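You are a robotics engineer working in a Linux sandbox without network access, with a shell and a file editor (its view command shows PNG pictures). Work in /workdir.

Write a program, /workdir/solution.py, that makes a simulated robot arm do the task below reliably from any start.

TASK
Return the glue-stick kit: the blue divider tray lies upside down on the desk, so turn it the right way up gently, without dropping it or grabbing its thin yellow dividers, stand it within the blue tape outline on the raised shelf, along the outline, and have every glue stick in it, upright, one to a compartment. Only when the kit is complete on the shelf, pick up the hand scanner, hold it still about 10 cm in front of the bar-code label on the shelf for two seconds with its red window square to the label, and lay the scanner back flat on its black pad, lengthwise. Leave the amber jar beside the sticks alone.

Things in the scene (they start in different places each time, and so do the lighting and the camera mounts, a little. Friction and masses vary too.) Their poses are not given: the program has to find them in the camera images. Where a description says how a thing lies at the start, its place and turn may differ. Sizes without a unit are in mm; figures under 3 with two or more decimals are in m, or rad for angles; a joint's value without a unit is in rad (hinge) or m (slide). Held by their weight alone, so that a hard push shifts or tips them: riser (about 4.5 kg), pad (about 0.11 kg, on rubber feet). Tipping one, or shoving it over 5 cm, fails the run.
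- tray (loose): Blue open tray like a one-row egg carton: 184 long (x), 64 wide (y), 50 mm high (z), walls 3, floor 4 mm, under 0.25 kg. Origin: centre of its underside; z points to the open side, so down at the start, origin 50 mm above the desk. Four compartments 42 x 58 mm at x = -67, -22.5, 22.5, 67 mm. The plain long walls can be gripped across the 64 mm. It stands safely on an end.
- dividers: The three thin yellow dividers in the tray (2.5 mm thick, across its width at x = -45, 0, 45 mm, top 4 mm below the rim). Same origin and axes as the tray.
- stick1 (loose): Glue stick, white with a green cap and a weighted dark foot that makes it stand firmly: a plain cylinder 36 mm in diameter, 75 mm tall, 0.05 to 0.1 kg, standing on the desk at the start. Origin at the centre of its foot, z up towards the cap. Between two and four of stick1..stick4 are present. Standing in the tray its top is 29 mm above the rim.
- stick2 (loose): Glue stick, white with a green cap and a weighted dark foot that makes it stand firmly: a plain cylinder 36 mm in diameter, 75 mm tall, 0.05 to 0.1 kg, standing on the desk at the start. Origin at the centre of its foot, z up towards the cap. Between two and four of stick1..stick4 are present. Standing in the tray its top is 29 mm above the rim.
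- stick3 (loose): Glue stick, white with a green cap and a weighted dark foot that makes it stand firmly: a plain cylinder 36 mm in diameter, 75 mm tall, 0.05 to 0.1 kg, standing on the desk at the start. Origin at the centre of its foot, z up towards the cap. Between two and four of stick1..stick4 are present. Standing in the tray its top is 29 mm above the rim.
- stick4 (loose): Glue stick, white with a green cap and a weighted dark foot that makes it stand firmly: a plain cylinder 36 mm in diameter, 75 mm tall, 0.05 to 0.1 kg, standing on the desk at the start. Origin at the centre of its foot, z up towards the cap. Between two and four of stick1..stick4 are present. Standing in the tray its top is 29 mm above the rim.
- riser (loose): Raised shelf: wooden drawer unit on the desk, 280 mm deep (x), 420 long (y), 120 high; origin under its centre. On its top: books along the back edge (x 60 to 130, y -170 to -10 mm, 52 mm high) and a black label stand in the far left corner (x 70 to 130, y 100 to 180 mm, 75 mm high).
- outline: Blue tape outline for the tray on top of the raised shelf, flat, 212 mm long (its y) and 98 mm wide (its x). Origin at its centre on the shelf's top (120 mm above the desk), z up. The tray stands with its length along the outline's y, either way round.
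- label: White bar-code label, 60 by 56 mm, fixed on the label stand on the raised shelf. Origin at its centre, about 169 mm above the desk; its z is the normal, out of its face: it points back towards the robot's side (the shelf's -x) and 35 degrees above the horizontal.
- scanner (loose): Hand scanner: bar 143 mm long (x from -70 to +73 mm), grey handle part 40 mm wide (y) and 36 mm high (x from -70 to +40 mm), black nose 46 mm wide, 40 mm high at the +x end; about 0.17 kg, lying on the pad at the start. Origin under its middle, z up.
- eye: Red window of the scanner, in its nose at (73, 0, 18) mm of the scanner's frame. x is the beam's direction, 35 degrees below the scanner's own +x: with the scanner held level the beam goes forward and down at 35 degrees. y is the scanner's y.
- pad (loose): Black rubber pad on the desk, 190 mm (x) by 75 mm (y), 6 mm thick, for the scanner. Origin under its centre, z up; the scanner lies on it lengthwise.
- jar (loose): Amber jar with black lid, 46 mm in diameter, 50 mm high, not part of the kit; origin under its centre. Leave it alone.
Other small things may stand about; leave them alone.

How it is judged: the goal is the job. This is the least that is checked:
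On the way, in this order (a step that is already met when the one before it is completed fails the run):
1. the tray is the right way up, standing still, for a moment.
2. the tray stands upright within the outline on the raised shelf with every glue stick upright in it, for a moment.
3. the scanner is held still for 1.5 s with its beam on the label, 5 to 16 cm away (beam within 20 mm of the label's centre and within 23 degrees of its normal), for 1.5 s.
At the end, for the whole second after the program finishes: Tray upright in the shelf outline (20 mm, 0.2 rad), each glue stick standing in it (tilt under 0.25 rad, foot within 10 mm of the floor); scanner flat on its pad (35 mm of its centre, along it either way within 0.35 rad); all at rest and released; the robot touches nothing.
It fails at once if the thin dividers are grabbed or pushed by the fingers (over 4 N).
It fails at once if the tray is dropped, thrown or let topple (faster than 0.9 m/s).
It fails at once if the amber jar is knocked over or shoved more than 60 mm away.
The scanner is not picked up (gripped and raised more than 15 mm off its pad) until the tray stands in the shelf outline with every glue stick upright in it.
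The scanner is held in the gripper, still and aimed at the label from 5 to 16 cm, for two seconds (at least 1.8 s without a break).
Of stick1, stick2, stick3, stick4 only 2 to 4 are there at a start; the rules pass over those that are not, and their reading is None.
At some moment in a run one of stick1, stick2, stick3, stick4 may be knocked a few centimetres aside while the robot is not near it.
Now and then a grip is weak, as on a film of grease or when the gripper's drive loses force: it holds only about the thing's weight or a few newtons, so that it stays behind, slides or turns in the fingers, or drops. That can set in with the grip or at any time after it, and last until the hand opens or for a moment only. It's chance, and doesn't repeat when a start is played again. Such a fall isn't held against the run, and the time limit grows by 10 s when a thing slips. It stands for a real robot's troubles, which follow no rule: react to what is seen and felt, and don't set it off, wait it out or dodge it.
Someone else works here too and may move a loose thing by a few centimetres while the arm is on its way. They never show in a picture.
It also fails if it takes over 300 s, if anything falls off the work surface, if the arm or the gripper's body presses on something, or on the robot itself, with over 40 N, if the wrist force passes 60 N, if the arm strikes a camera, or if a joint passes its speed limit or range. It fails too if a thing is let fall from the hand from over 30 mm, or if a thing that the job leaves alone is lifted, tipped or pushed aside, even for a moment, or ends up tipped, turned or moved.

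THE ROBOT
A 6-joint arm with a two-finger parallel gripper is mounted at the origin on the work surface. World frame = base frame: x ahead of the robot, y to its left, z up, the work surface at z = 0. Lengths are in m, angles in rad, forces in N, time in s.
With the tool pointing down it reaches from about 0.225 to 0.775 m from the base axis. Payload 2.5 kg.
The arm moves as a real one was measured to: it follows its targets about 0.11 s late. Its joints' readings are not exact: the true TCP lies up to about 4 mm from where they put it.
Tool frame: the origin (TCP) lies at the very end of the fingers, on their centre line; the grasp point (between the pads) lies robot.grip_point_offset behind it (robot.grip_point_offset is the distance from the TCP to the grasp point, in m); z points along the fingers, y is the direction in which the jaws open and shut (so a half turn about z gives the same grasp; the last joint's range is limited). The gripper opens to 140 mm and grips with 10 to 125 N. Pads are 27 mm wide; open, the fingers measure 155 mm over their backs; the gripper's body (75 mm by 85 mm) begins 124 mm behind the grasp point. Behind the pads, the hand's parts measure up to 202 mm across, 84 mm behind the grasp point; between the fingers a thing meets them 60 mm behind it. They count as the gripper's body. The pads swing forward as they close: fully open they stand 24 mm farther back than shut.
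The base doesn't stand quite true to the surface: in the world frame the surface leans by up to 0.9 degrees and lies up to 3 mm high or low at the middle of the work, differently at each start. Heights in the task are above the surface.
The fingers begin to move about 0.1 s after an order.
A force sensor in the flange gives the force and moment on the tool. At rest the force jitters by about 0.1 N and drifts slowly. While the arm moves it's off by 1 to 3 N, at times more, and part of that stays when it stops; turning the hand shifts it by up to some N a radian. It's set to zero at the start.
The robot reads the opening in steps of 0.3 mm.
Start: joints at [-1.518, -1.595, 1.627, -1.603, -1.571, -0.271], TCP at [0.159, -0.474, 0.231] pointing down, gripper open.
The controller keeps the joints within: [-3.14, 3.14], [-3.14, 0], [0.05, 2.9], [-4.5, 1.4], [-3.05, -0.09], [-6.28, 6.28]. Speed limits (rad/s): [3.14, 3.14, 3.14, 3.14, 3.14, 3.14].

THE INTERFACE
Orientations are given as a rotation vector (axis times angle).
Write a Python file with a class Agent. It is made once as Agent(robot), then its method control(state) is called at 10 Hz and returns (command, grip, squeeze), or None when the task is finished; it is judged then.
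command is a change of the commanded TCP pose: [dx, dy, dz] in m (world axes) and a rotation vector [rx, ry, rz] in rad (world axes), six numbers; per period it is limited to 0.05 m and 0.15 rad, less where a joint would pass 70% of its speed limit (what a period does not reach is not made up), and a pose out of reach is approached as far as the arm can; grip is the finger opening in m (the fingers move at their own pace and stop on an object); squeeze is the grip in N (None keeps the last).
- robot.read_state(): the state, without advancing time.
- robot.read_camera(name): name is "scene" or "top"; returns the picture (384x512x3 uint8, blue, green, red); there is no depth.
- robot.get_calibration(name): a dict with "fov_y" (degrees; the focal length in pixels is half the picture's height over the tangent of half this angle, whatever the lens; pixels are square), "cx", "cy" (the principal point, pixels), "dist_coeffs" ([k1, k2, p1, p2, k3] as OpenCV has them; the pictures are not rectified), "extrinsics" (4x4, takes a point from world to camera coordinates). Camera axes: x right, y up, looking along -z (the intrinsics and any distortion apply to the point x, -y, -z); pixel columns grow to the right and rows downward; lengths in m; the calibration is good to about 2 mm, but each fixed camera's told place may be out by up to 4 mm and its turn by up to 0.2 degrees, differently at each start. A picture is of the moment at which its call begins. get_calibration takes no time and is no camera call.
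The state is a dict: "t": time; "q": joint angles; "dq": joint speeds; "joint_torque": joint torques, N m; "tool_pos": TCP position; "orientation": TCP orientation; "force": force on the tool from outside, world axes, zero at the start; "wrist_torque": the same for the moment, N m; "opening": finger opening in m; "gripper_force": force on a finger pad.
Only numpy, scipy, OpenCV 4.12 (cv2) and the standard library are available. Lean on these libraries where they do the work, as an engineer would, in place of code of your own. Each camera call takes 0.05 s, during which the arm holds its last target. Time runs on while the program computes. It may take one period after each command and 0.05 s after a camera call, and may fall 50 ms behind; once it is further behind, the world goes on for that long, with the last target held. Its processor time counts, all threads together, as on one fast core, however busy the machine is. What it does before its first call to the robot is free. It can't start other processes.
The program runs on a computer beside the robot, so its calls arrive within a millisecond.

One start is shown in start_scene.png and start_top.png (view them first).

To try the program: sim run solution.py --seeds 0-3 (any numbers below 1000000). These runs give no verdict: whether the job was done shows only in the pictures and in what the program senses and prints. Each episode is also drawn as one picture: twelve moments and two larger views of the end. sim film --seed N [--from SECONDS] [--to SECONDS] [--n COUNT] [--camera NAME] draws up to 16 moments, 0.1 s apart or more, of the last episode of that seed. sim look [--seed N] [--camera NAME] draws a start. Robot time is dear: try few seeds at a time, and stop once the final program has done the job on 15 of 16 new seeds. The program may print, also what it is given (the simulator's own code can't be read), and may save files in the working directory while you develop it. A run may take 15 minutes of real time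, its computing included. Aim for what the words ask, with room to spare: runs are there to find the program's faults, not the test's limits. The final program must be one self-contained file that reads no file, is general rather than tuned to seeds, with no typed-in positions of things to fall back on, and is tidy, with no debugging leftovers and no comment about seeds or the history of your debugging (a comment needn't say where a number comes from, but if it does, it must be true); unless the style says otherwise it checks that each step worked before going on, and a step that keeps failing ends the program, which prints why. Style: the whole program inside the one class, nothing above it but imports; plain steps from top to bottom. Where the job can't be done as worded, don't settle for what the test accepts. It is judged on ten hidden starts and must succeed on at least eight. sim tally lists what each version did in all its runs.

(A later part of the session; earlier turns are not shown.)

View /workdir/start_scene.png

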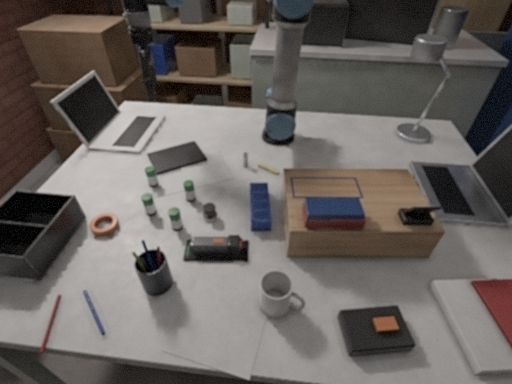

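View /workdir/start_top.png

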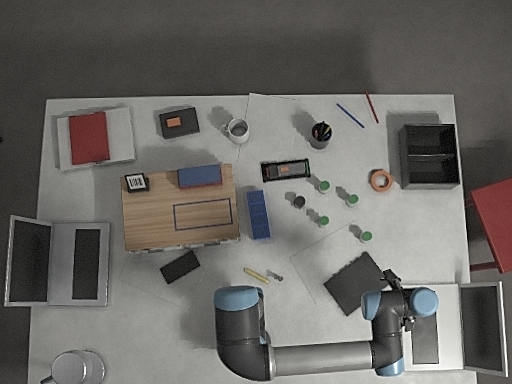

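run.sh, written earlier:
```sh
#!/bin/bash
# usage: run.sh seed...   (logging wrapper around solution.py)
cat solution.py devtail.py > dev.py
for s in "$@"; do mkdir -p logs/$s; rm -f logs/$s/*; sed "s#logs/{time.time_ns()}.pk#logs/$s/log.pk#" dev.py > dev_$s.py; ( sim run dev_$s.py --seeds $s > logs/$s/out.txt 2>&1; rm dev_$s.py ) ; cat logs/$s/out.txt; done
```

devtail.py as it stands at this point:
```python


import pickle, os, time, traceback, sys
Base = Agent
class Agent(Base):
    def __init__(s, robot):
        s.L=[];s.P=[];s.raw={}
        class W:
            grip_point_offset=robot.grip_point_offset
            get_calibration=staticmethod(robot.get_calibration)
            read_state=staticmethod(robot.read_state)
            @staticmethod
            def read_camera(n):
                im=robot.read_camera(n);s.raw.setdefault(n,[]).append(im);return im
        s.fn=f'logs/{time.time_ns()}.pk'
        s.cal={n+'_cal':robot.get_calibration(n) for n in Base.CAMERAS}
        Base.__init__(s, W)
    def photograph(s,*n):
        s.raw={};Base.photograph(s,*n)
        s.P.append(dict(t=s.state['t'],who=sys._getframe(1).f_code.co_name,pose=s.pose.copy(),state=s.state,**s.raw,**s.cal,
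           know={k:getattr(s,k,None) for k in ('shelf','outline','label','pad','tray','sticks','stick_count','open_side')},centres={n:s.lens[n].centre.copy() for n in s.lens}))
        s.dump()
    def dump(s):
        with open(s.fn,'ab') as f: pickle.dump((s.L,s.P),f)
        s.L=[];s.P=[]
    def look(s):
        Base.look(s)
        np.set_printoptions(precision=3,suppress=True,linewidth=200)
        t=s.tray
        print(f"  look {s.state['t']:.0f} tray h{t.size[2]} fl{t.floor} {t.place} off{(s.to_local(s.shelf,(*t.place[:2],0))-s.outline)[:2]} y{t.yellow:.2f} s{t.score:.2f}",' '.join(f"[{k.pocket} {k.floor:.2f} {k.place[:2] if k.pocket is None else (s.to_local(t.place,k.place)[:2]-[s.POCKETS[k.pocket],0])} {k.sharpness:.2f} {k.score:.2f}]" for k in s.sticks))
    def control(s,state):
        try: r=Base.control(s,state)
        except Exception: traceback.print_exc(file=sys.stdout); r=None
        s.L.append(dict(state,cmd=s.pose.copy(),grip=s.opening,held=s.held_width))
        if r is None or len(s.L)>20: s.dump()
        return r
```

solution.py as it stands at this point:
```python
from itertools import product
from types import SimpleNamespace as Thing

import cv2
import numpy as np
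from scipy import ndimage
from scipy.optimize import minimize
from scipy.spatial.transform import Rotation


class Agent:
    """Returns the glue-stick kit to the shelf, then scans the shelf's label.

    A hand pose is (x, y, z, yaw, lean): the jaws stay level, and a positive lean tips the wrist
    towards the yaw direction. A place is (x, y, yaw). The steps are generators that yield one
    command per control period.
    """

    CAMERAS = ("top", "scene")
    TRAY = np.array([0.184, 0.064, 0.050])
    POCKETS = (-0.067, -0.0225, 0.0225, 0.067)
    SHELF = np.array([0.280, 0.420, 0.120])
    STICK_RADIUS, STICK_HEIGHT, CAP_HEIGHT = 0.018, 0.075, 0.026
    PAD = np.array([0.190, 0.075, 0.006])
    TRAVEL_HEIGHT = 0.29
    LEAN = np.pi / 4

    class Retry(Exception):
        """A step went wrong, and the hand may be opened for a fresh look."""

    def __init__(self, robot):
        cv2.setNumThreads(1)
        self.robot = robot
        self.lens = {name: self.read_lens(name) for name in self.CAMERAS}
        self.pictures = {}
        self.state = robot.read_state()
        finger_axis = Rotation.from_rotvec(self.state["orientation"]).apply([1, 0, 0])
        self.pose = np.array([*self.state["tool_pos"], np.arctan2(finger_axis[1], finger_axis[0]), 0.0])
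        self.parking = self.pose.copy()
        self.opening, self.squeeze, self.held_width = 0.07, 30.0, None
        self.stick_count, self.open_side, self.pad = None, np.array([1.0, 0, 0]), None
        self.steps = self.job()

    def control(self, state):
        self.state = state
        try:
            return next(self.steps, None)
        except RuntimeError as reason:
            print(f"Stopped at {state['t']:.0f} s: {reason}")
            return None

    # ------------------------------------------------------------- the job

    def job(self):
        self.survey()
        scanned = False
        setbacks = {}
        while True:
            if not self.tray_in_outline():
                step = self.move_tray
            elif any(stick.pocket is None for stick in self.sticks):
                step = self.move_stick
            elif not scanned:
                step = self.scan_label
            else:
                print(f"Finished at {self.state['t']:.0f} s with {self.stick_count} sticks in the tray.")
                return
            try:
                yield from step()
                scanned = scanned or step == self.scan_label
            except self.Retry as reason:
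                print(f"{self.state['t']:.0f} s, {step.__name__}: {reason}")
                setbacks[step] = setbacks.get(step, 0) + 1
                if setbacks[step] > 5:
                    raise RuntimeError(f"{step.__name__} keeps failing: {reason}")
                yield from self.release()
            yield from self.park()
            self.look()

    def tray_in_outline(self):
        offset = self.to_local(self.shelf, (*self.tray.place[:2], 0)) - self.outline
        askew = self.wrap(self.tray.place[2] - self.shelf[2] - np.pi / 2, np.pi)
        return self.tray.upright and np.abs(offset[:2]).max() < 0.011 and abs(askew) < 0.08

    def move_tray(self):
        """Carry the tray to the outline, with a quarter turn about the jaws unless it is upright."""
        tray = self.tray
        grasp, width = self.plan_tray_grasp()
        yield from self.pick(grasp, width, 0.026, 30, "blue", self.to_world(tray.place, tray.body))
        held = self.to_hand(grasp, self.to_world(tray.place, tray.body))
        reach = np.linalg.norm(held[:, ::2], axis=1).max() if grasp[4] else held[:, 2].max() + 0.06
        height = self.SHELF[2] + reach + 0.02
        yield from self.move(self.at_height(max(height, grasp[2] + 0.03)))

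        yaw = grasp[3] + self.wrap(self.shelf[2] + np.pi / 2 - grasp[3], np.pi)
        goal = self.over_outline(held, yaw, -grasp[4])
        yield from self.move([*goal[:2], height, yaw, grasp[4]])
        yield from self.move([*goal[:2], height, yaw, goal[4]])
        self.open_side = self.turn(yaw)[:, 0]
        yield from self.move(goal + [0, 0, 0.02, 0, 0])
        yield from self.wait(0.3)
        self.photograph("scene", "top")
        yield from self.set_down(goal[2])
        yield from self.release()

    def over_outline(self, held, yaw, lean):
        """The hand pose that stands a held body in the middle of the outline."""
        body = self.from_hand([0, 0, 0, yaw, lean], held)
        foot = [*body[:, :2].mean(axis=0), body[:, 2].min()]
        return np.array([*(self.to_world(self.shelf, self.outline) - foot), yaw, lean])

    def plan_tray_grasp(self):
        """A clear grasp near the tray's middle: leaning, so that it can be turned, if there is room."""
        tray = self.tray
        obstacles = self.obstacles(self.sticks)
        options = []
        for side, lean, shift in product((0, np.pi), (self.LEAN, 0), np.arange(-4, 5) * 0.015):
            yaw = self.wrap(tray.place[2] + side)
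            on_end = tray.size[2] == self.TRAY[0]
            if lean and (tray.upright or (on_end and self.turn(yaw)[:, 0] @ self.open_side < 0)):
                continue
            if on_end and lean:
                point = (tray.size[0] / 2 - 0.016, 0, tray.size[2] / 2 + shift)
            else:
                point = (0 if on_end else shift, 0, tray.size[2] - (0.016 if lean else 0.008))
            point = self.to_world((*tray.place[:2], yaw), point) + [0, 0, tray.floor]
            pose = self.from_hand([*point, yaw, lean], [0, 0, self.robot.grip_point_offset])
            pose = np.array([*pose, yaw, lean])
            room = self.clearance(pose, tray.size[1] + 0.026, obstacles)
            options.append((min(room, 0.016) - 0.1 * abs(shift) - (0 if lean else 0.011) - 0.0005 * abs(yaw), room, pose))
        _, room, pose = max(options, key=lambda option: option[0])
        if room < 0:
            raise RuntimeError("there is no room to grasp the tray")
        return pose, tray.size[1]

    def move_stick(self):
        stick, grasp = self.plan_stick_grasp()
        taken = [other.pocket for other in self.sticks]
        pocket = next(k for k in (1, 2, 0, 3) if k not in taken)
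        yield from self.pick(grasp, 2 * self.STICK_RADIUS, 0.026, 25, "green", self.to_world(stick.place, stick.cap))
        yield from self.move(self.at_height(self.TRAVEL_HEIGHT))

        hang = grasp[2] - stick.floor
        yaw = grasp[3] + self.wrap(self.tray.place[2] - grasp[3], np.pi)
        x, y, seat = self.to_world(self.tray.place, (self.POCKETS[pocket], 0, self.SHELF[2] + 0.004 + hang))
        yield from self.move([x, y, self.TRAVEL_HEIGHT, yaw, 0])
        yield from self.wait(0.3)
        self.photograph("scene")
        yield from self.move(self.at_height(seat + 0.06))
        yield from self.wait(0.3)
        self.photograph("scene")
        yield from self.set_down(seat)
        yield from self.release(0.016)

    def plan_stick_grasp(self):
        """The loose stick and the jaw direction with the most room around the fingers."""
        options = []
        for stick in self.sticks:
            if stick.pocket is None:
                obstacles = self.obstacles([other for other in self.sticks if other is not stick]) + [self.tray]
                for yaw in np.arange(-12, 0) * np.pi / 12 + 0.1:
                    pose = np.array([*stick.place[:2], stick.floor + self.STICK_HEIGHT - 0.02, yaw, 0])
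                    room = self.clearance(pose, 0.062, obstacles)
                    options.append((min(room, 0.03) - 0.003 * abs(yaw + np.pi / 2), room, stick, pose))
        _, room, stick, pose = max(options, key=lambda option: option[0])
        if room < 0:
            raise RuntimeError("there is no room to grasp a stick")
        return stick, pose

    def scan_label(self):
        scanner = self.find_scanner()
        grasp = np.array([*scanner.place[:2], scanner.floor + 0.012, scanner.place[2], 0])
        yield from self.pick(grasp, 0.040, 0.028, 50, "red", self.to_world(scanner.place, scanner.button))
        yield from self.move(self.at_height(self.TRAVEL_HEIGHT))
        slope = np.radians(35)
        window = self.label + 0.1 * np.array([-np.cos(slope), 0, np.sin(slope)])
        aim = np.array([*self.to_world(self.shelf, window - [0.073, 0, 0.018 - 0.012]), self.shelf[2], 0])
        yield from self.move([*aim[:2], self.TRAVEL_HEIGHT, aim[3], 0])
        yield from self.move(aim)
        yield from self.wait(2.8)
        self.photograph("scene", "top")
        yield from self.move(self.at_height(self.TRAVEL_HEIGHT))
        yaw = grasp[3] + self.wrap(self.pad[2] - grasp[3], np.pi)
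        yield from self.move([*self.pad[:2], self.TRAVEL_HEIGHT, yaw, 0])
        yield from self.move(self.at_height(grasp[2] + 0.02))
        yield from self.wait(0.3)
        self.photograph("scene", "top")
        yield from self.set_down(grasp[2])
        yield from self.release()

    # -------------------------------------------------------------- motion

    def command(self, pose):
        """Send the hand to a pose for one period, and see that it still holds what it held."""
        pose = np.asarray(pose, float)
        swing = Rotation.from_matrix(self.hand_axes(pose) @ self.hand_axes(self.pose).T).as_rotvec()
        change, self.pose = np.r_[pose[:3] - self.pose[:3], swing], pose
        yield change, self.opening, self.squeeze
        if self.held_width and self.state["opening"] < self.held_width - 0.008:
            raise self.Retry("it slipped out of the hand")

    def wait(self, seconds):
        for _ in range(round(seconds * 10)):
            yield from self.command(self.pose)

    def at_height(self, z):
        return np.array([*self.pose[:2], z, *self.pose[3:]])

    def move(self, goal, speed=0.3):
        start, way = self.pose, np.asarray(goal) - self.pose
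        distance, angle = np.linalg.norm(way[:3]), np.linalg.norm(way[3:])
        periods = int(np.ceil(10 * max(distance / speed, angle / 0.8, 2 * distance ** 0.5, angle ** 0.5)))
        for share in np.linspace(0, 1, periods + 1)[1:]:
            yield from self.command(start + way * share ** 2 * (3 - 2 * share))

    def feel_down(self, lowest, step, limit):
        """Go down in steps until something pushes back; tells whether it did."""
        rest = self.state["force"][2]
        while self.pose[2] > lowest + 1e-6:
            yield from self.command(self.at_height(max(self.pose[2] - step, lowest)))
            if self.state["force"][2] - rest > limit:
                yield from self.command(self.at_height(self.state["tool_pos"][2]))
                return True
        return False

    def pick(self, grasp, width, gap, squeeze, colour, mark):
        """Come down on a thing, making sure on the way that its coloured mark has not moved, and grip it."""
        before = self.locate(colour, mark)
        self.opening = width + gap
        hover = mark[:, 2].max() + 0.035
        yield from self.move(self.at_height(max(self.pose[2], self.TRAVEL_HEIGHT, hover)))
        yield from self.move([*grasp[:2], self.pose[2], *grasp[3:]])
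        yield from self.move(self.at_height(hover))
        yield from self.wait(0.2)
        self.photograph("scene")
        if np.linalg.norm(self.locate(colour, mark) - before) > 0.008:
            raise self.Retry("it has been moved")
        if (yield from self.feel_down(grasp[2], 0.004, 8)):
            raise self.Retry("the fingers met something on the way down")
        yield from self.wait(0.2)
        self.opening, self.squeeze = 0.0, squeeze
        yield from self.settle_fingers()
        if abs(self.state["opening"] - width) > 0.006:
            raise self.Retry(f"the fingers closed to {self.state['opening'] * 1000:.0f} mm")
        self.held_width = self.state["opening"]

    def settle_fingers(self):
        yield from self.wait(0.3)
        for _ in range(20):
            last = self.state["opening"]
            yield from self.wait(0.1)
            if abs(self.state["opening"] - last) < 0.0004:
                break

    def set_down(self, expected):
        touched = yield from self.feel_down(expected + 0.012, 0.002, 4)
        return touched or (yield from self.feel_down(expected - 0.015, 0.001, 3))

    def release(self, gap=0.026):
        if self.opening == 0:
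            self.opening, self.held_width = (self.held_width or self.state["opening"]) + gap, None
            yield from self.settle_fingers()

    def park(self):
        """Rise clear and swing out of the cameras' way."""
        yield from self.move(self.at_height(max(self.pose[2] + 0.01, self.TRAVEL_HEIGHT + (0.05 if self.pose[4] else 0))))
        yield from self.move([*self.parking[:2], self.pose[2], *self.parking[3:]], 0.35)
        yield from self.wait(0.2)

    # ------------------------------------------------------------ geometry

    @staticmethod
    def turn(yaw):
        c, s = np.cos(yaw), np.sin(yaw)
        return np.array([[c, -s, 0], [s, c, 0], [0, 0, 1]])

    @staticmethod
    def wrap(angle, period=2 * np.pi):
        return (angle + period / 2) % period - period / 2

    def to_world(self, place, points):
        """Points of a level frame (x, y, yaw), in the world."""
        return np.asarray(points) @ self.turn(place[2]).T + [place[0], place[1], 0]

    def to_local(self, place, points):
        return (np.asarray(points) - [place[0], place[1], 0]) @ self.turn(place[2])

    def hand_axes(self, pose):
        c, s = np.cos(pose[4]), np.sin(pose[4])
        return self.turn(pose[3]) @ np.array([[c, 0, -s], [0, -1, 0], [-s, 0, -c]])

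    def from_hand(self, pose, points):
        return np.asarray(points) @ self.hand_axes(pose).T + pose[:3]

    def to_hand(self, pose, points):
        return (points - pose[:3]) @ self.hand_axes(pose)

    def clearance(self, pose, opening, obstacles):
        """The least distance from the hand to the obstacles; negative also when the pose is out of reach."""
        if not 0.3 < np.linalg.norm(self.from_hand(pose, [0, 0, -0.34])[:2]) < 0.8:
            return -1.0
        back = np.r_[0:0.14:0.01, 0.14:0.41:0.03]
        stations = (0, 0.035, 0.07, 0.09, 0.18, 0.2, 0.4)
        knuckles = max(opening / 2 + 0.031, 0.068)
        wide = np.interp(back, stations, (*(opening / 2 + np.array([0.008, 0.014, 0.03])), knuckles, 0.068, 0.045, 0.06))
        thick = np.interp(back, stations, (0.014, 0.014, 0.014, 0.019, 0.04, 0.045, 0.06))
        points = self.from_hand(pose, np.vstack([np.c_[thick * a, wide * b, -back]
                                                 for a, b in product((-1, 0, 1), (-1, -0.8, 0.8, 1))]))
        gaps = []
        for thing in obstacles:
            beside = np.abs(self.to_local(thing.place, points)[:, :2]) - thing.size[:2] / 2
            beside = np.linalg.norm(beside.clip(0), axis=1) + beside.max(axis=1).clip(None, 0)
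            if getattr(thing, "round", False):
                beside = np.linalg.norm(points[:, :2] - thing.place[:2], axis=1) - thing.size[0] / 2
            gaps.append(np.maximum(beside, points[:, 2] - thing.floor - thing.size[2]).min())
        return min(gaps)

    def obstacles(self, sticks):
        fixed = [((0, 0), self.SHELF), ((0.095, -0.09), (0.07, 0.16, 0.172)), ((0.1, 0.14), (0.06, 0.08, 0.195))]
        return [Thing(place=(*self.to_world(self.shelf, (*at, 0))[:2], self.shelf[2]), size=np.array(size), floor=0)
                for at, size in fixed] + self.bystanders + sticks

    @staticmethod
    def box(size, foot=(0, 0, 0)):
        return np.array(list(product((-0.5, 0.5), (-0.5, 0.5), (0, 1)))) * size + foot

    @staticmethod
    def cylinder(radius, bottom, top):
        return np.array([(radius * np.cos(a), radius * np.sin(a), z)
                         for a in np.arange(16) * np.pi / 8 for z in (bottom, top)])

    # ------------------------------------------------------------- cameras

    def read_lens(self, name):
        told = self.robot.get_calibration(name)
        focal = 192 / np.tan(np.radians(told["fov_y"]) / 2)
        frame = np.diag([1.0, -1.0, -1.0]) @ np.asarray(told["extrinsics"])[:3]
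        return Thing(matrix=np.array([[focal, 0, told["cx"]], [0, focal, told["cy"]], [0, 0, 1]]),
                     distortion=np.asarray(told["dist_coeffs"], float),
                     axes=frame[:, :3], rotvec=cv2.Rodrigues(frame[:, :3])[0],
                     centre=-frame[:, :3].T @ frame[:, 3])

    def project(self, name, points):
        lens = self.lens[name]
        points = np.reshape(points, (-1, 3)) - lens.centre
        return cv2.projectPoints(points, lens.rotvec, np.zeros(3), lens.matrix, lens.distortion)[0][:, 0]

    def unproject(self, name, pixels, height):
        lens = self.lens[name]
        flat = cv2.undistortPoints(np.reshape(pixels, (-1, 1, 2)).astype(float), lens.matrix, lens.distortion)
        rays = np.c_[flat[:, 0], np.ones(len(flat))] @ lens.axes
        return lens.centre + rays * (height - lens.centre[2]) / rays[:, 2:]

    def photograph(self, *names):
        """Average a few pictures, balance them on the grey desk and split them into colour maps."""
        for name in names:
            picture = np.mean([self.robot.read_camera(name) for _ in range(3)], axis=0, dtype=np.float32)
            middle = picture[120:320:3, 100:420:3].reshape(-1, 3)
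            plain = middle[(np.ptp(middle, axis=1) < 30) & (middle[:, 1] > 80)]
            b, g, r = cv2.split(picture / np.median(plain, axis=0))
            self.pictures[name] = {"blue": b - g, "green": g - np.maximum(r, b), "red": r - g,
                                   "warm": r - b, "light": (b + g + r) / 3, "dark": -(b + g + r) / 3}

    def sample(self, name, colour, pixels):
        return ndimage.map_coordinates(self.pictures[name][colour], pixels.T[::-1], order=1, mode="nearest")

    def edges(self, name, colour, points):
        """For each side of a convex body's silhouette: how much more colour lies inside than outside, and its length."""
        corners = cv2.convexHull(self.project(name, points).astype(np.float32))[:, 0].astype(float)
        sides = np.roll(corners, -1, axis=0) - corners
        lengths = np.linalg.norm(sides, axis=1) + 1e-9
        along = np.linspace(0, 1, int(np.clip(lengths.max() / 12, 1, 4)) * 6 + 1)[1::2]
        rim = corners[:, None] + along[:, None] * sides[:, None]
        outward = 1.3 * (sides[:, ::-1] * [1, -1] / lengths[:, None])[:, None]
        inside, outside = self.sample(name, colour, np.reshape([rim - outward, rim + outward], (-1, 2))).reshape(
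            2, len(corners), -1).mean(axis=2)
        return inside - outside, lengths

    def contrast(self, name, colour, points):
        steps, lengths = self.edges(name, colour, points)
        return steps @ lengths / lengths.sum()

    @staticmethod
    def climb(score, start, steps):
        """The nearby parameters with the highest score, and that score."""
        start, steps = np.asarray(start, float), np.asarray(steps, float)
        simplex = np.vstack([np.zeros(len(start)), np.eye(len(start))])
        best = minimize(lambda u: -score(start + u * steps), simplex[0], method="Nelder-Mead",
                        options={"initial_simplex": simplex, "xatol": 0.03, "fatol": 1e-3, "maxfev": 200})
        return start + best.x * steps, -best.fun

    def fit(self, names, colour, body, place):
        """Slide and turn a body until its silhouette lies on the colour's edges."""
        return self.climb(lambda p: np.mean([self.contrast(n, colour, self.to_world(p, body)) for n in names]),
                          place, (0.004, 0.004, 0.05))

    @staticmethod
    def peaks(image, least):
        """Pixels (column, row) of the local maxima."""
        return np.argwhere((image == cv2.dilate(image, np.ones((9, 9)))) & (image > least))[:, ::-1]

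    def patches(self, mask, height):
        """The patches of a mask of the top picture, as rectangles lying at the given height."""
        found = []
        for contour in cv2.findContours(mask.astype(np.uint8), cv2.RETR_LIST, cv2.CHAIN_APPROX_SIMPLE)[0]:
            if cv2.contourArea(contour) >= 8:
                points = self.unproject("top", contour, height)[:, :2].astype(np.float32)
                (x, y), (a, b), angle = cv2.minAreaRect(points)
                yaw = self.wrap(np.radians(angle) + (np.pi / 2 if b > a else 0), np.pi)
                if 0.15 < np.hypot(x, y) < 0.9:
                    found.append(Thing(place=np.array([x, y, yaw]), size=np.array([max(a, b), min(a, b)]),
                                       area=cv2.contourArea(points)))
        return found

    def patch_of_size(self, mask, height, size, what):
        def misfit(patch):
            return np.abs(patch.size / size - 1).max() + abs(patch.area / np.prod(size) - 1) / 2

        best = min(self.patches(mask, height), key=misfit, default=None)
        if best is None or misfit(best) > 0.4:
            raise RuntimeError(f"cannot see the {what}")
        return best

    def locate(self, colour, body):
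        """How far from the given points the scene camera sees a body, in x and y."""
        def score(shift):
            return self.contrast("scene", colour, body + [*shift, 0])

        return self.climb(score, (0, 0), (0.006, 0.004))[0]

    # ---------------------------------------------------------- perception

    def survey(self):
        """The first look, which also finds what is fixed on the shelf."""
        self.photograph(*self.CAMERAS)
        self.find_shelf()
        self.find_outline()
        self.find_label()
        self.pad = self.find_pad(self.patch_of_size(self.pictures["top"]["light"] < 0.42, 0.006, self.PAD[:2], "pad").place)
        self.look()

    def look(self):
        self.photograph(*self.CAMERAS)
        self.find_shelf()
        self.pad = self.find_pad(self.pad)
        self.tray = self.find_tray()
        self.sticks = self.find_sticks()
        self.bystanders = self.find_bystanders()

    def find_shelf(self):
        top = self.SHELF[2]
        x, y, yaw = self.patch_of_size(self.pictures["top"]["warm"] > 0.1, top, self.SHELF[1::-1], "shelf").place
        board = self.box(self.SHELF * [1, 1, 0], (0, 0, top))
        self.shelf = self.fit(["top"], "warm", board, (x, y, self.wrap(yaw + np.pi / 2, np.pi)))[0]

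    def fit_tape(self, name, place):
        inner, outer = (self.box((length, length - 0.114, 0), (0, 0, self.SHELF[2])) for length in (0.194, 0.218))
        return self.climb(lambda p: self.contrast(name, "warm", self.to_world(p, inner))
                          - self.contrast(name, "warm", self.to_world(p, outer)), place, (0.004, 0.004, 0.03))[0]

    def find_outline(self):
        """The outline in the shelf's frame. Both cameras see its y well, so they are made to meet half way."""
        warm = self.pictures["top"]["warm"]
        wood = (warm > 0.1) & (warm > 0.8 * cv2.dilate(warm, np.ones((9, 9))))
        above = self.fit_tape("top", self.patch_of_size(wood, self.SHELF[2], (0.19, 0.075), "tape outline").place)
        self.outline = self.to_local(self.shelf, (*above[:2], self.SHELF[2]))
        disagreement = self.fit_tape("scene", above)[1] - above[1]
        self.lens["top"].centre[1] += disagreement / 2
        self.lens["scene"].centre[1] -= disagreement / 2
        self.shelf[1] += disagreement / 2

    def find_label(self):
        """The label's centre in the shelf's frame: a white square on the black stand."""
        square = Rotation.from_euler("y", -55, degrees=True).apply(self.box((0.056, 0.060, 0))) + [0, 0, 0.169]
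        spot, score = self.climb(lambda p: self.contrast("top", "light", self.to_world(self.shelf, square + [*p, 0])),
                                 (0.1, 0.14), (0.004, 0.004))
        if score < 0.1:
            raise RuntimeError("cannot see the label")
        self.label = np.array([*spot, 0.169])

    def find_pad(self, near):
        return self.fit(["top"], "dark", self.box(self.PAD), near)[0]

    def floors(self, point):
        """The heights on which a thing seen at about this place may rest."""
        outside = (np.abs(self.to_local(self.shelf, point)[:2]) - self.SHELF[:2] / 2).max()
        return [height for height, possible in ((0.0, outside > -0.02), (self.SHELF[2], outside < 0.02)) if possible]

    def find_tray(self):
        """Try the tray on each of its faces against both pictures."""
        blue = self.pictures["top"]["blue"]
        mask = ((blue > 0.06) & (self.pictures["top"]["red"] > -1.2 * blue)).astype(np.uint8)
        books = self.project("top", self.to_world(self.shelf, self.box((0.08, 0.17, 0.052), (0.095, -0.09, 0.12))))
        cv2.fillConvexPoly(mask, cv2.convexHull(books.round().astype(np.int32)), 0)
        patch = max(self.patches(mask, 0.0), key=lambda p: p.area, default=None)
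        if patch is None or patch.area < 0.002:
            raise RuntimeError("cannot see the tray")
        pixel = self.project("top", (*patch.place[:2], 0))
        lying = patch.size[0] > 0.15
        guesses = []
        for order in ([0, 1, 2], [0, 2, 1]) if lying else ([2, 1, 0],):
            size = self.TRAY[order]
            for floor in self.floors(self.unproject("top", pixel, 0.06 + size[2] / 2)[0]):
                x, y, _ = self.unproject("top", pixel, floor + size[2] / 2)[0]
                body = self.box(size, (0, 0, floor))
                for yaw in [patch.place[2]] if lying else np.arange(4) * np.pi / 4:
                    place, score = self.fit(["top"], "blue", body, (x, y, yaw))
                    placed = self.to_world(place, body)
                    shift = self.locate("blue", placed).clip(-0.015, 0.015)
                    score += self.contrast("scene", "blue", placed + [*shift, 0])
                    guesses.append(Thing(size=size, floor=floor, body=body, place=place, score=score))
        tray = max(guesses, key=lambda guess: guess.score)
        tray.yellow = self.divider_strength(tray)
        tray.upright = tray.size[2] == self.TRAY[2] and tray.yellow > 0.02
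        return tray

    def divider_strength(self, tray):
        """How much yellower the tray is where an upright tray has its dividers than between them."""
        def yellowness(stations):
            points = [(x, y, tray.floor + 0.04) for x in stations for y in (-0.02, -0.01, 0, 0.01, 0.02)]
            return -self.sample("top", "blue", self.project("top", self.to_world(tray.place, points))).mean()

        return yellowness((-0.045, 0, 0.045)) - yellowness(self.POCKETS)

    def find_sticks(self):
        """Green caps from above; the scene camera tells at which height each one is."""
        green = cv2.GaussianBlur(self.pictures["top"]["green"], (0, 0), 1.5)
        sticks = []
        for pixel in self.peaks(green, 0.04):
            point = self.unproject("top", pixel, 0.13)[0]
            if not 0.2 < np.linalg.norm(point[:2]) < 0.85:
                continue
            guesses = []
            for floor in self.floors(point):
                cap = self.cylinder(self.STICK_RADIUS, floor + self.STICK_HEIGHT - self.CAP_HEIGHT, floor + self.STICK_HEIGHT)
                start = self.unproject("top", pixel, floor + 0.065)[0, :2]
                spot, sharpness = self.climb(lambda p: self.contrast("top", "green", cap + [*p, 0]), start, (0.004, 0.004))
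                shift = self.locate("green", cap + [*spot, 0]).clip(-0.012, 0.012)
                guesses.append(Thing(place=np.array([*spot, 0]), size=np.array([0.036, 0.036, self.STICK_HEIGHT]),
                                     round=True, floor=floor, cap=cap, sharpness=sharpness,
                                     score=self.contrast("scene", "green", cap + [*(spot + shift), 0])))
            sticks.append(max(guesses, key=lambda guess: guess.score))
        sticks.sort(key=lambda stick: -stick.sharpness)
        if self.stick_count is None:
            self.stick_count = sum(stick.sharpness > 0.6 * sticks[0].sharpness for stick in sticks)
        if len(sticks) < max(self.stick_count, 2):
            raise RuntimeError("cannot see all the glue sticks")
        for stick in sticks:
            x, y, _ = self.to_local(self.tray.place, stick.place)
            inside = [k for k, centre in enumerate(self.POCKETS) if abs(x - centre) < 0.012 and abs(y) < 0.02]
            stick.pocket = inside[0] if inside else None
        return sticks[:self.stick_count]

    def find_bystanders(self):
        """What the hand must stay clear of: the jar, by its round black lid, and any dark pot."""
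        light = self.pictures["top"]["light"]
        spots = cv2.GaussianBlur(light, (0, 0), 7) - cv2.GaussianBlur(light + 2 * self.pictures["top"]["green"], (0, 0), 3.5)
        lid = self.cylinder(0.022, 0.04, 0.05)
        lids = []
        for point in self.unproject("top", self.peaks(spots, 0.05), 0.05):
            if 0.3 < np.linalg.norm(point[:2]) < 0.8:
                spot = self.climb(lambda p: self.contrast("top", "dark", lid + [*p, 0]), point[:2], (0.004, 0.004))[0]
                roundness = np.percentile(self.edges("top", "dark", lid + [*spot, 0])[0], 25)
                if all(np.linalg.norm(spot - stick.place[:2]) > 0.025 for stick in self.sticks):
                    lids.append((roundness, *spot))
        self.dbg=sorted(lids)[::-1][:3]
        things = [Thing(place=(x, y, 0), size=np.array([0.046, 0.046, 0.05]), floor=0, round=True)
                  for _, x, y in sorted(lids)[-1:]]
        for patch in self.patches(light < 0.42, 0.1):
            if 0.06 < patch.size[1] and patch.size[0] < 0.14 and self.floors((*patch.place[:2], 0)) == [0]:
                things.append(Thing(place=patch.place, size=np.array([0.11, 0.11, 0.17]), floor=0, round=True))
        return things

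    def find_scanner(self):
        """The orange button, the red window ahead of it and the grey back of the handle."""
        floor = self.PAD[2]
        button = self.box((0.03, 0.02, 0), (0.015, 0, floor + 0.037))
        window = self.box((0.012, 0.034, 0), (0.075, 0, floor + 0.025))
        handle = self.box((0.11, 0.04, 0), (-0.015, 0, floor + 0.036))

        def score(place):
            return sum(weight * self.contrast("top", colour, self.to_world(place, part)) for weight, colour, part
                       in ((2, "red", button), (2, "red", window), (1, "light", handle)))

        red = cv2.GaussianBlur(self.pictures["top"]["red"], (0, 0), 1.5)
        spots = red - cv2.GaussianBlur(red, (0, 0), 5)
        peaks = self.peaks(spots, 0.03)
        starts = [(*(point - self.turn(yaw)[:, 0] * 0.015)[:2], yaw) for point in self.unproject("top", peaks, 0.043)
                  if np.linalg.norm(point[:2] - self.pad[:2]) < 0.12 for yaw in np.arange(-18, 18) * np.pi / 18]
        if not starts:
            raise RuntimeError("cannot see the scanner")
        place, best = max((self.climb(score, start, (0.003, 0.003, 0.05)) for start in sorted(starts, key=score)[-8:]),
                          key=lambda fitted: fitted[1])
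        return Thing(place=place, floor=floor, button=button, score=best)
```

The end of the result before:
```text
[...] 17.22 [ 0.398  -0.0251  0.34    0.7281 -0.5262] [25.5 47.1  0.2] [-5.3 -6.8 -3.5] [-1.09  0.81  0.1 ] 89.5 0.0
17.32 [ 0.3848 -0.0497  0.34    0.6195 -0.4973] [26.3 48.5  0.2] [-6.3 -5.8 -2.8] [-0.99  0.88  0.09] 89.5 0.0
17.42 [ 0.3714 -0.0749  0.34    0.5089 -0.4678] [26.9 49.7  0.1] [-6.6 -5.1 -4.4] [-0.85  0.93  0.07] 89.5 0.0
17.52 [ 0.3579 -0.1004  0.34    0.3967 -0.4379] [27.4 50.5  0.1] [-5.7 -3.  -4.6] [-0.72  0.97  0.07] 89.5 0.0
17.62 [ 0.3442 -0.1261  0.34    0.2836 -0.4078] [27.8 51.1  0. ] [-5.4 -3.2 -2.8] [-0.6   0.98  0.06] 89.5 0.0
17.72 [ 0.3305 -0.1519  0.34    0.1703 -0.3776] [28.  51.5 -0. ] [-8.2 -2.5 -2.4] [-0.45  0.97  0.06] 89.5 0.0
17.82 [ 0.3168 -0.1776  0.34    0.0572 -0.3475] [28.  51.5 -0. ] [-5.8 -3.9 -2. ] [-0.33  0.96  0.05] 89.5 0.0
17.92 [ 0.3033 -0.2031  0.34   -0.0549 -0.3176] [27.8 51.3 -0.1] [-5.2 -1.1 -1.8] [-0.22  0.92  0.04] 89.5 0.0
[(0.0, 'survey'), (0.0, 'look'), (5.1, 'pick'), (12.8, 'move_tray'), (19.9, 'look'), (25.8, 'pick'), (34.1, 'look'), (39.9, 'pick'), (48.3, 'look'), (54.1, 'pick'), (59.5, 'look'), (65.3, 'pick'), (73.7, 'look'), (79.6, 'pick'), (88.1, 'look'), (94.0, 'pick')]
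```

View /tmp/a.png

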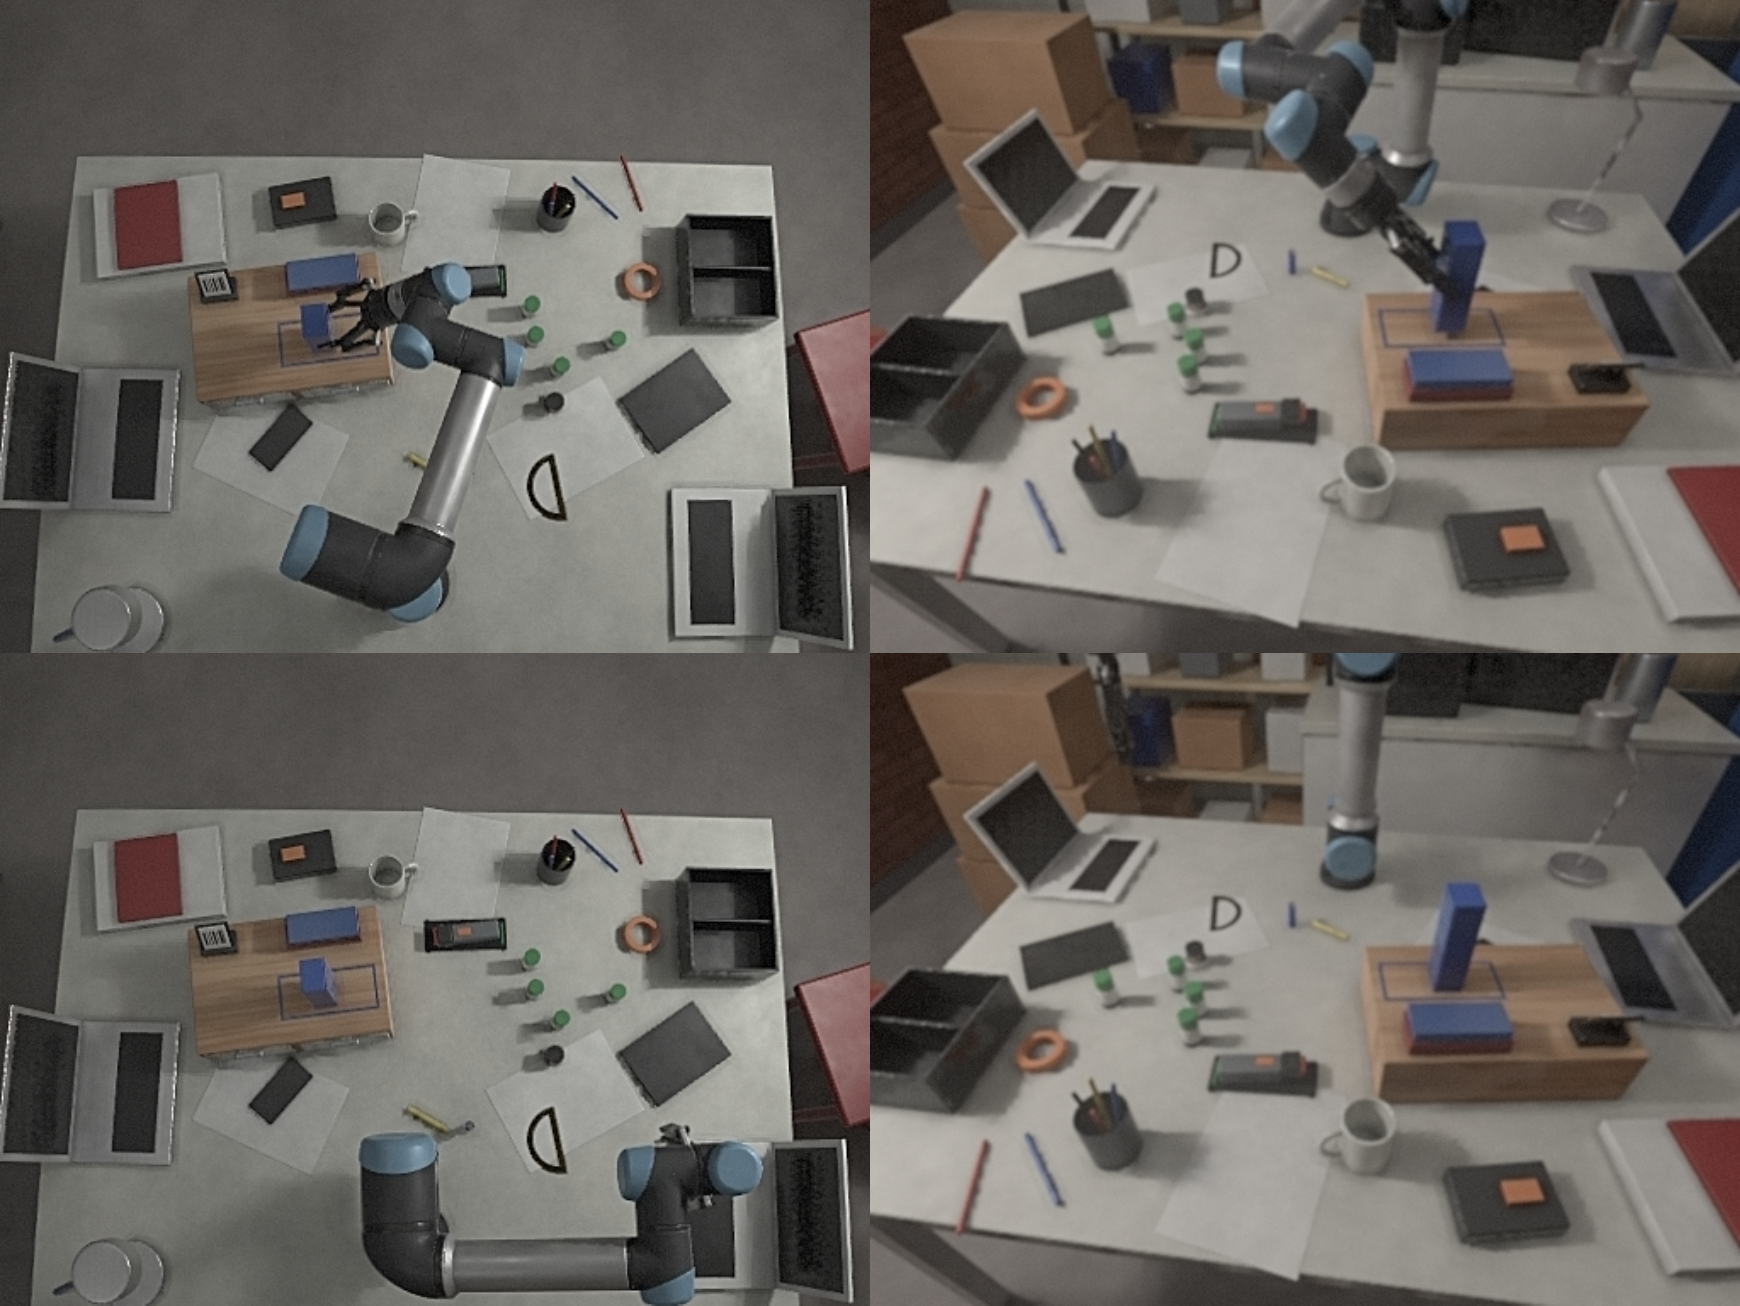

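```bash
cd /workdir; cat > ed.py <<'E'
class Ed:
    def __enter__(s): s.s=open('solution.py').read(); return s
    def __exit__(s,e,*a):
        if e is None: open('solution.py','w').write(s.s)
    def rep(s,a,b):
        assert s.s.count(a)==1,(s.s.count(a),a); s.s=s.s.replace(a,b)
    def fn(s,name,new):
        import re
        i=s.s.index(f"    def {name}(");m=re.compile(r"\n    (def |@|# ---|class )").search(s.s,i+5)
        j=m.start()+1 if m else len(s.s)
        s.s=s.s[:i]+(new.strip('\n')+('\n\n' if m else '\n') if new else '')+s.s[j:]
E
python3 - <<'E'
from ed import Ed
with Ed() as e:
    e.fn('find_tray','''
    def find_tray(self):
        """Try the tray on each of its faces on every blue patch, against both pictures."""
        mask = (self.pictures["top"]["blue"] > 0.06).astype(np.uint8)
        books = self.project("top", self.to_world(self.shelf, self.box((0.08, 0.17, 0.052), (0.095, -0.09, 0.12))))
        cv2.fillConvexPoly(mask, cv2.convexHull(books.round().astype(np.int32)), 0)
        guesses = []
        for patch in self.patches(mask, 0.0):
            if patch.area < 0.002:
                continue
            pixel = self.project("top", (*patch.place[:2], 0))
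            lying = patch.size[0] > 0.15
            for size in self.TRAY[[[0, 1, 2], [0, 2, 1]] if lying else [[2, 1, 0]]]:
                for floor in self.floors(self.unproject("top", pixel, 0.06 + size[2] / 2)[0]):
                    x, y, _ = self.unproject("top", pixel, floor + size[2] / 2)[0]
                    body = self.box(size, (0, 0, floor))
                    for yaw in [patch.place[2]] if lying else np.arange(4) * np.pi / 4:
                        place, score = self.fit(["top"], "blue", body, (x, y, yaw))
                        placed = self.to_world(place, body)
                        shift = self.locate("blue", placed).clip(-0.015, 0.015)
                        score += self.contrast("scene", "blue", placed + [*shift, 0])
                        guesses.append(Thing(size=size, floor=floor, body=body, place=place, score=score))
        tray = max(guesses, key=lambda guess: guess.score, default=None)
        if tray is None or tray.score < 0.08:
            raise RuntimeError("cannot see the tray")
        tray.yellow = self.divider_strength(tray)
        tray.upright = tray.size[2] == self.TRAY[2] and tray.yellow > 0.01
        return tray
''')
    e.rep("if 0.15 < np.hypot(x, y) < 0.9:","if 0.25 < np.hypot(x, y) < 0.9:")
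    e.rep("        self.dbg=sorted(lids)[::-1][:3]\n","")
    e.rep("for _, x, y in sorted(lids)[-1:]]","for _, x, y in sorted(lids)[-2:]]")
    e.fn('move_tray','''
    def move_tray(self):
        """Carry the tray to the outline, with a quarter turn about the jaws unless it is upright."""
        tray = self.tray
        corners = self.to_world(tray.place, tray.body)
        grasp = self.plan_tray_grasp()
        yield from self.pick(grasp, tray.size[1], 30, "blue", corners)

        held = self.to_hand(grasp, corners)
        mouth = self.open_side if tray.size[2] == self.TRAY[0] else np.array([0, 0, 1 if tray.upright else -1])
        mouth = mouth @ self.hand_axes(grasp)
        height = self.SHELF[2] + np.linalg.norm(held[:, ::2], axis=1).max() + 0.02
        yaw = grasp[3] + self.wrap(self.shelf[2] + np.pi / 2 - grasp[3], np.pi)
        goal = self.over_outline(held, yaw, -grasp[4])
        yield from self.move(self.at_height(max(height, grasp[2] + 0.02)))
        yield from self.move([*goal[:2], height, yaw, grasp[4]])
        yield from self.move([*goal[:2], height, yaw, goal[4]])

        for above in (0.04, 0.02):
            yield from self.look_on("scene")
            slid, turned = self.tray_in_hand(held)
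            print(f"   slid {slid} turned {turned:.3f}")
            if np.linalg.norm(slid) > 0.015 or abs(turned) > 0.06:
                print(f"{self.state['t']:.0f} s: the tray has shifted in the hand, adjusting")
                held = self.shifted(held, slid, turned)
                mouth = Rotation.from_euler("y", turned).apply(mouth)
                lean = goal[4] + turned
                goal = self.over_outline(held, yaw, lean if abs(lean) < 1.15 else self.wrap(lean, np.pi / 2))
                yield from self.move([*goal[:2], max(self.pose[2], goal[2] + above), *goal[3:]])
            yield from self.move(goal + [0, 0, above, 0, 0])
        self.open_side = self.hand_axes(goal) @ mouth
        yield from self.set_down(goal[2])
        yield from self.release()

    def shifted(self, held, slid, turned):
        """Points in the hand after sliding between the pads and turning about the grasp point."""
        pivot = np.array([0, 0, -self.robot.grip_point_offset])
        return Rotation.from_euler("y", turned).apply(held - pivot) + pivot + [slid[0], 0, slid[1]]

    def tray_in_hand(self, held):
        """How the tray has slid and turned in the fingers, as the scene camera sees it from the side."""
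        def score(p):
            return self.contrast("scene", "blue", self.from_hand(self.pose, self.shifted(held, p[:2], p[2])))

        starts = sorted(product((-0.02, 0, 0.02), (-0.02, 0, 0.02), np.arange(-7, 8) * 0.2), key=score)[-3:]
        best = max((self.climb(score, start, (0.005, 0.005, 0.05)) for start in starts + [(0, 0, 0)]),
                   key=lambda fitted: fitted[1])[0]
        return best[:2], best[2]
''')
    e.rep("return pose, tray.size[1]","return pose")
    e.rep("2 * self.STICK_RADIUS, 0.026, 25,","2 * self.STICK_RADIUS, 25,")
    e.rep("0.040, 0.028, 50,","0.040, 50,")
    e.rep("def pick(self, grasp, width, gap, squeeze","def pick(self, grasp, width, squeeze")
    e.rep("self.opening = width + gap","self.opening = width + self.FINGER_GAP")
    e.rep("tray.size[1] + 0.026","tray.size[1] + self.FINGER_GAP")
    e.rep("    LEAN =","    FINGER_GAP = 0.026\n    LEAN =")
    e.rep('''        yield from self.wait(0.2)
        self.photograph("scene")
        if np.linalg.norm(self.locate(colour, mark) - before) > 0.008:''','''        yield from self.look_on("scene")
        print("   moved", self.locate(colour, mark) - before)
        if np.linalg.norm(self.locate(colour, mark) - before) > 0.008:''')
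    e.rep("grasp[2], 0.004, 8","grasp[2], 0.003, 6")
    e.rep('''        self.opening, self.squeeze = 0.0, squeeze
        yield from self.settle_fingers()
''','''        self.squeeze = squeeze
        yield from self.work_fingers(width - 0.006)
        self.opening = 0.0
        yield from self.wait(0.4)
''')
    e.fn('settle_fingers','''
    def work_fingers(self, opening):
        """Open or close slowly enough not to flick anything."""
        for self.opening in np.linspace(self.state["opening"], opening, 6)[1:]:
            yield from self.wait(0.1)

    def look_on(self, *names):
        yield from self.wait(0.3)
        self.photograph(*names)
''')
    e.fn('set_down','''
    def set_down(self, expected):
        touched = yield from self.feel_down(expected + 0.009, 0.0015, 4)
        touched = touched or (yield from self.feel_down(expected - 0.015, 0.0007, 3))
        print("   touch", touched, round(self.pose[2] - expected, 4))
        return touched
''')
    e.rep('self.at_height(self.state["tool_pos"][2])','self.at_height(self.state["tool_pos"][2] + 0.0003)')
    e.fn('release','''
    def release(self, gap=FINGER_GAP):
        self.held_width = None
        if self.opening == 0:
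            yield from self.work_fingers(self.state["opening"] + gap)
            yield from self.wait(0.2)
''')
E
sed -i 's/who=sys._getframe(1).f_code.co_name/who=sys._getframe(1).f_code.co_name+":"+sys._getframe(2).f_code.co_name/' devtail.py; ./run.sh 0
```

```text
seed 0: stopped at 138.82 s: the program stopped with an error, or used up its computing time (138.82 s, 4.77 s of it while the program computed)
  peaks (forces smoothed over 0.04 s; joint_speed as a share of its limit): {'wrist_N': 17.45, 'joint_speed': 0.65}; upsets: ['stick1 knocked at 59.4 s']
  printed:
    Traceback (most recent call last):
      File "/workdir/dev_0.py", line 651, in dump
        with open(s.fn,'ab') as f: pickle.dump((s.L,s.P),f)
                                   ~~~~~~~~~~~^^^^^^^^^^^^^
    OSError: [Errno 27] File too large
    
    During handling of the above exception, another exception occurred:
    
    Traceback (most recent call last):
      File "/workdir/dev_0.py", line 662, in control
        if r is None or len(s.L)>20: s.dump()
                                     ~~~~~~^^
      File "/workdir/dev_0.py", line 651, in dump
        with open(s.fn,'ab') as f: pickle.dump((s.L,s.P),f)
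             ~~~~^^^^^^^^^^^
    OSError: [Errno 27] File too large
      look 0 tray h0.05 fl0.0 [ 0.475 -0.137  0.429] off[-0.084 -0.321] y-0.05 s0.25 [None 0.00 [ 0.535 -0.444] 0.11 0.07] [None 0.00 [ 0.612 -0.253] 0.10 0.07] [None 0.00 [ 0.543 -0.261] 0.10 0.07] [None 0.00 [ 0.473 -0.317] 0.10 0.08]
       moved [-0.001 -0.001]
       slid [ 0.001 -0.005] turned -0.007
       slid [ 0.001 -0.005] turned -0.001
       touch True 0.0051
      look 22 tray h0.184 fl0.12 [0.518 0.192 1.723] off[ 0.002 -0.   ] y-0.02 s0.24 [None 0.00 [ 0.535 -0.444] 0.11 0.07] [None 0.00 [ 0.612 -0.253] 0.10 0.07] [None 0.00 [ 0.543 -0.261] 0.10 0.06] [None 0.00 [ 0.474 -0.317] 0.10 0.07]
       moved [0. 0.]
       slid [ 0.001 -0.008] turned 0.007
       slid [ 0.001 -0.008] turned -0.002
       touch True 0.0046
      look 45 tray h0.05 fl0.12 [ 0.521  0.194 -1.428] off[0.005 0.002] y0.12 s0.18 [None 0.00 [ 0.535 -0.444] 0.11 0.07] [None 0.00 [ 0.612 -0.253] 0.10 0.07] [None 0.00 [ 0.543 -0.261] 0.10 0.07] [None 0.00 [ 0.474 -0.317] 0.10 0.07]
       moved [-0.001 -0.   ]
       touch True 0.0483
      look 61 tray h0.05 fl0.12 [ 0.52   0.195 -1.425] off[0.004 0.002] y0.07 s0.17 [2 0.12 [-0.008 -0.011] 0.13 0.04] [None 0.00 [ 0.612 -0.253] 0.10 0.07] [None 0.00 [ 0.543 -0.261] 0.10 0.06] [None 0.00 [ 0.474 -0.317] 0.10 0.07]
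       moved [ 0. -0.]
       touch True 0.0506
      look 77 tray h0.184 fl0.12 [0.498 0.109 0.251] off[-0.03 -0.08] y-0.03 s0.13 [None 0.12 [0.516 0.226] 0.14 0.02] [None 0.12 [0.499 0.166] 0.12 0.02] [None 0.00 [ 0.543 -0.261] 0.10 0.07] [None 0.00 [ 0.474 -0.317] 0.10 0.07]
       moved [ 0.001 -0.   ]
    86 s, move_tray: the fingers closed to 0 mm
      look 90 tray h0.184 fl0.12 [0.499 0.11  0.221] off[-0.028 -0.079] y-0.03 s0.13 [None 0.12 [0.516 0.226] 0.14 0.02] [None 0.12 [0.5   0.165] 0.12 0.02] [None 0.00 [ 0.542 -0.261] 0.10 0.07] [None 0.00 [ 0.474 -0.317] 0.10 0.07]
       moved [-0.001  0.   ]
    98 s, move_tray: the fingers closed to 0 mm
      look 102 tray h0.184 fl0.12 [0.499 0.11  0.223] off[-0.029 -0.08 ] y-0.03 s0.13 [None 0.12 [0.516 0.226] 0.14 0.02] [None 0.12 [0.499 0.166] 0.12 0.02] [None 0.00 [ 0.543 -0.261] 0.10 0.07] [None 0.00 [ 0.473 -0.317] 0.10 0.07]
       moved [ 0.001 -0.   ]
    110 s, move_tray: the fingers closed to 0 mm
      look 114 tray h0.184 fl0.12 [0.499 0.11  0.223] off[-0.029 -0.08 ] y-0.03 s0.13 [None 0.12 [0.516 0.226] 0.14 0.02] [None 0.12 [0.499 0.166] 0.12 0.02] [None 0.00 [ 0.543 -0.261] 0.10 0.07] [None 0.00 [ 0.474 -0.317] 0.10 0.07]
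       moved [-0.001  0.   ]
    123 s, move_tray: the fingers closed to 0 mm
      look 126 tray h0.184 fl0.12 [0.499 0.11  0.225] off[-0.028 -0.079] y-0.03 s0.13 [None 0.12 [0.516 0.226] 0.14 0.02] [None 0.12 [0.498 0.165] 0.12 0.02] [None 0.00 [ 0.543 -0.261] 0.10 0.07] [None 0.00 [ 0.474 -0.317] 0.10 0.07]
       moved [-0.001  0.   ]
    135 s, move_tray: the fingers closed to 0 mm
    Traceback (most recent call last):
      File "/workdir/dev_0.py", line 659, in control
        try: r=Base.control(s,state)
               ~~~~~~~~~~~~^^^^^^^^^
      File "/workdir/dev_0.py", line 48, in control
        return next(self.steps, None)
      File "/workdir/dev_0.py", line 79, in job
        self.look()
        ~~~~~~~~~^^
      File "/workdir/dev_0.py", line 654, in look
        Base.look(s)
        ~~~~~~~~~^^^
      File "/workdir/dev_0.py", line 477, in look
        self.photograph(*self.CAMERAS)
        ~~~~~~~~~~~~~~~^^^^^^^^^^^^^^^
      File "/workdir/dev_0.py", line 649, in photograph
        s.dump()
        ~~~~~~^^
      File "/workdir/dev_0.py", line 651, in dump
        with open(s.fn,'ab') as f: pickle.dump((s.L,s.P),f)
                                   ~~~~~~~~~~~^^^^^^^^^^^^^
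    OSError: [Errno 27] File too large
seed 0 drawn, picture: /workdir/pics/film_26_0.png
1 run
```

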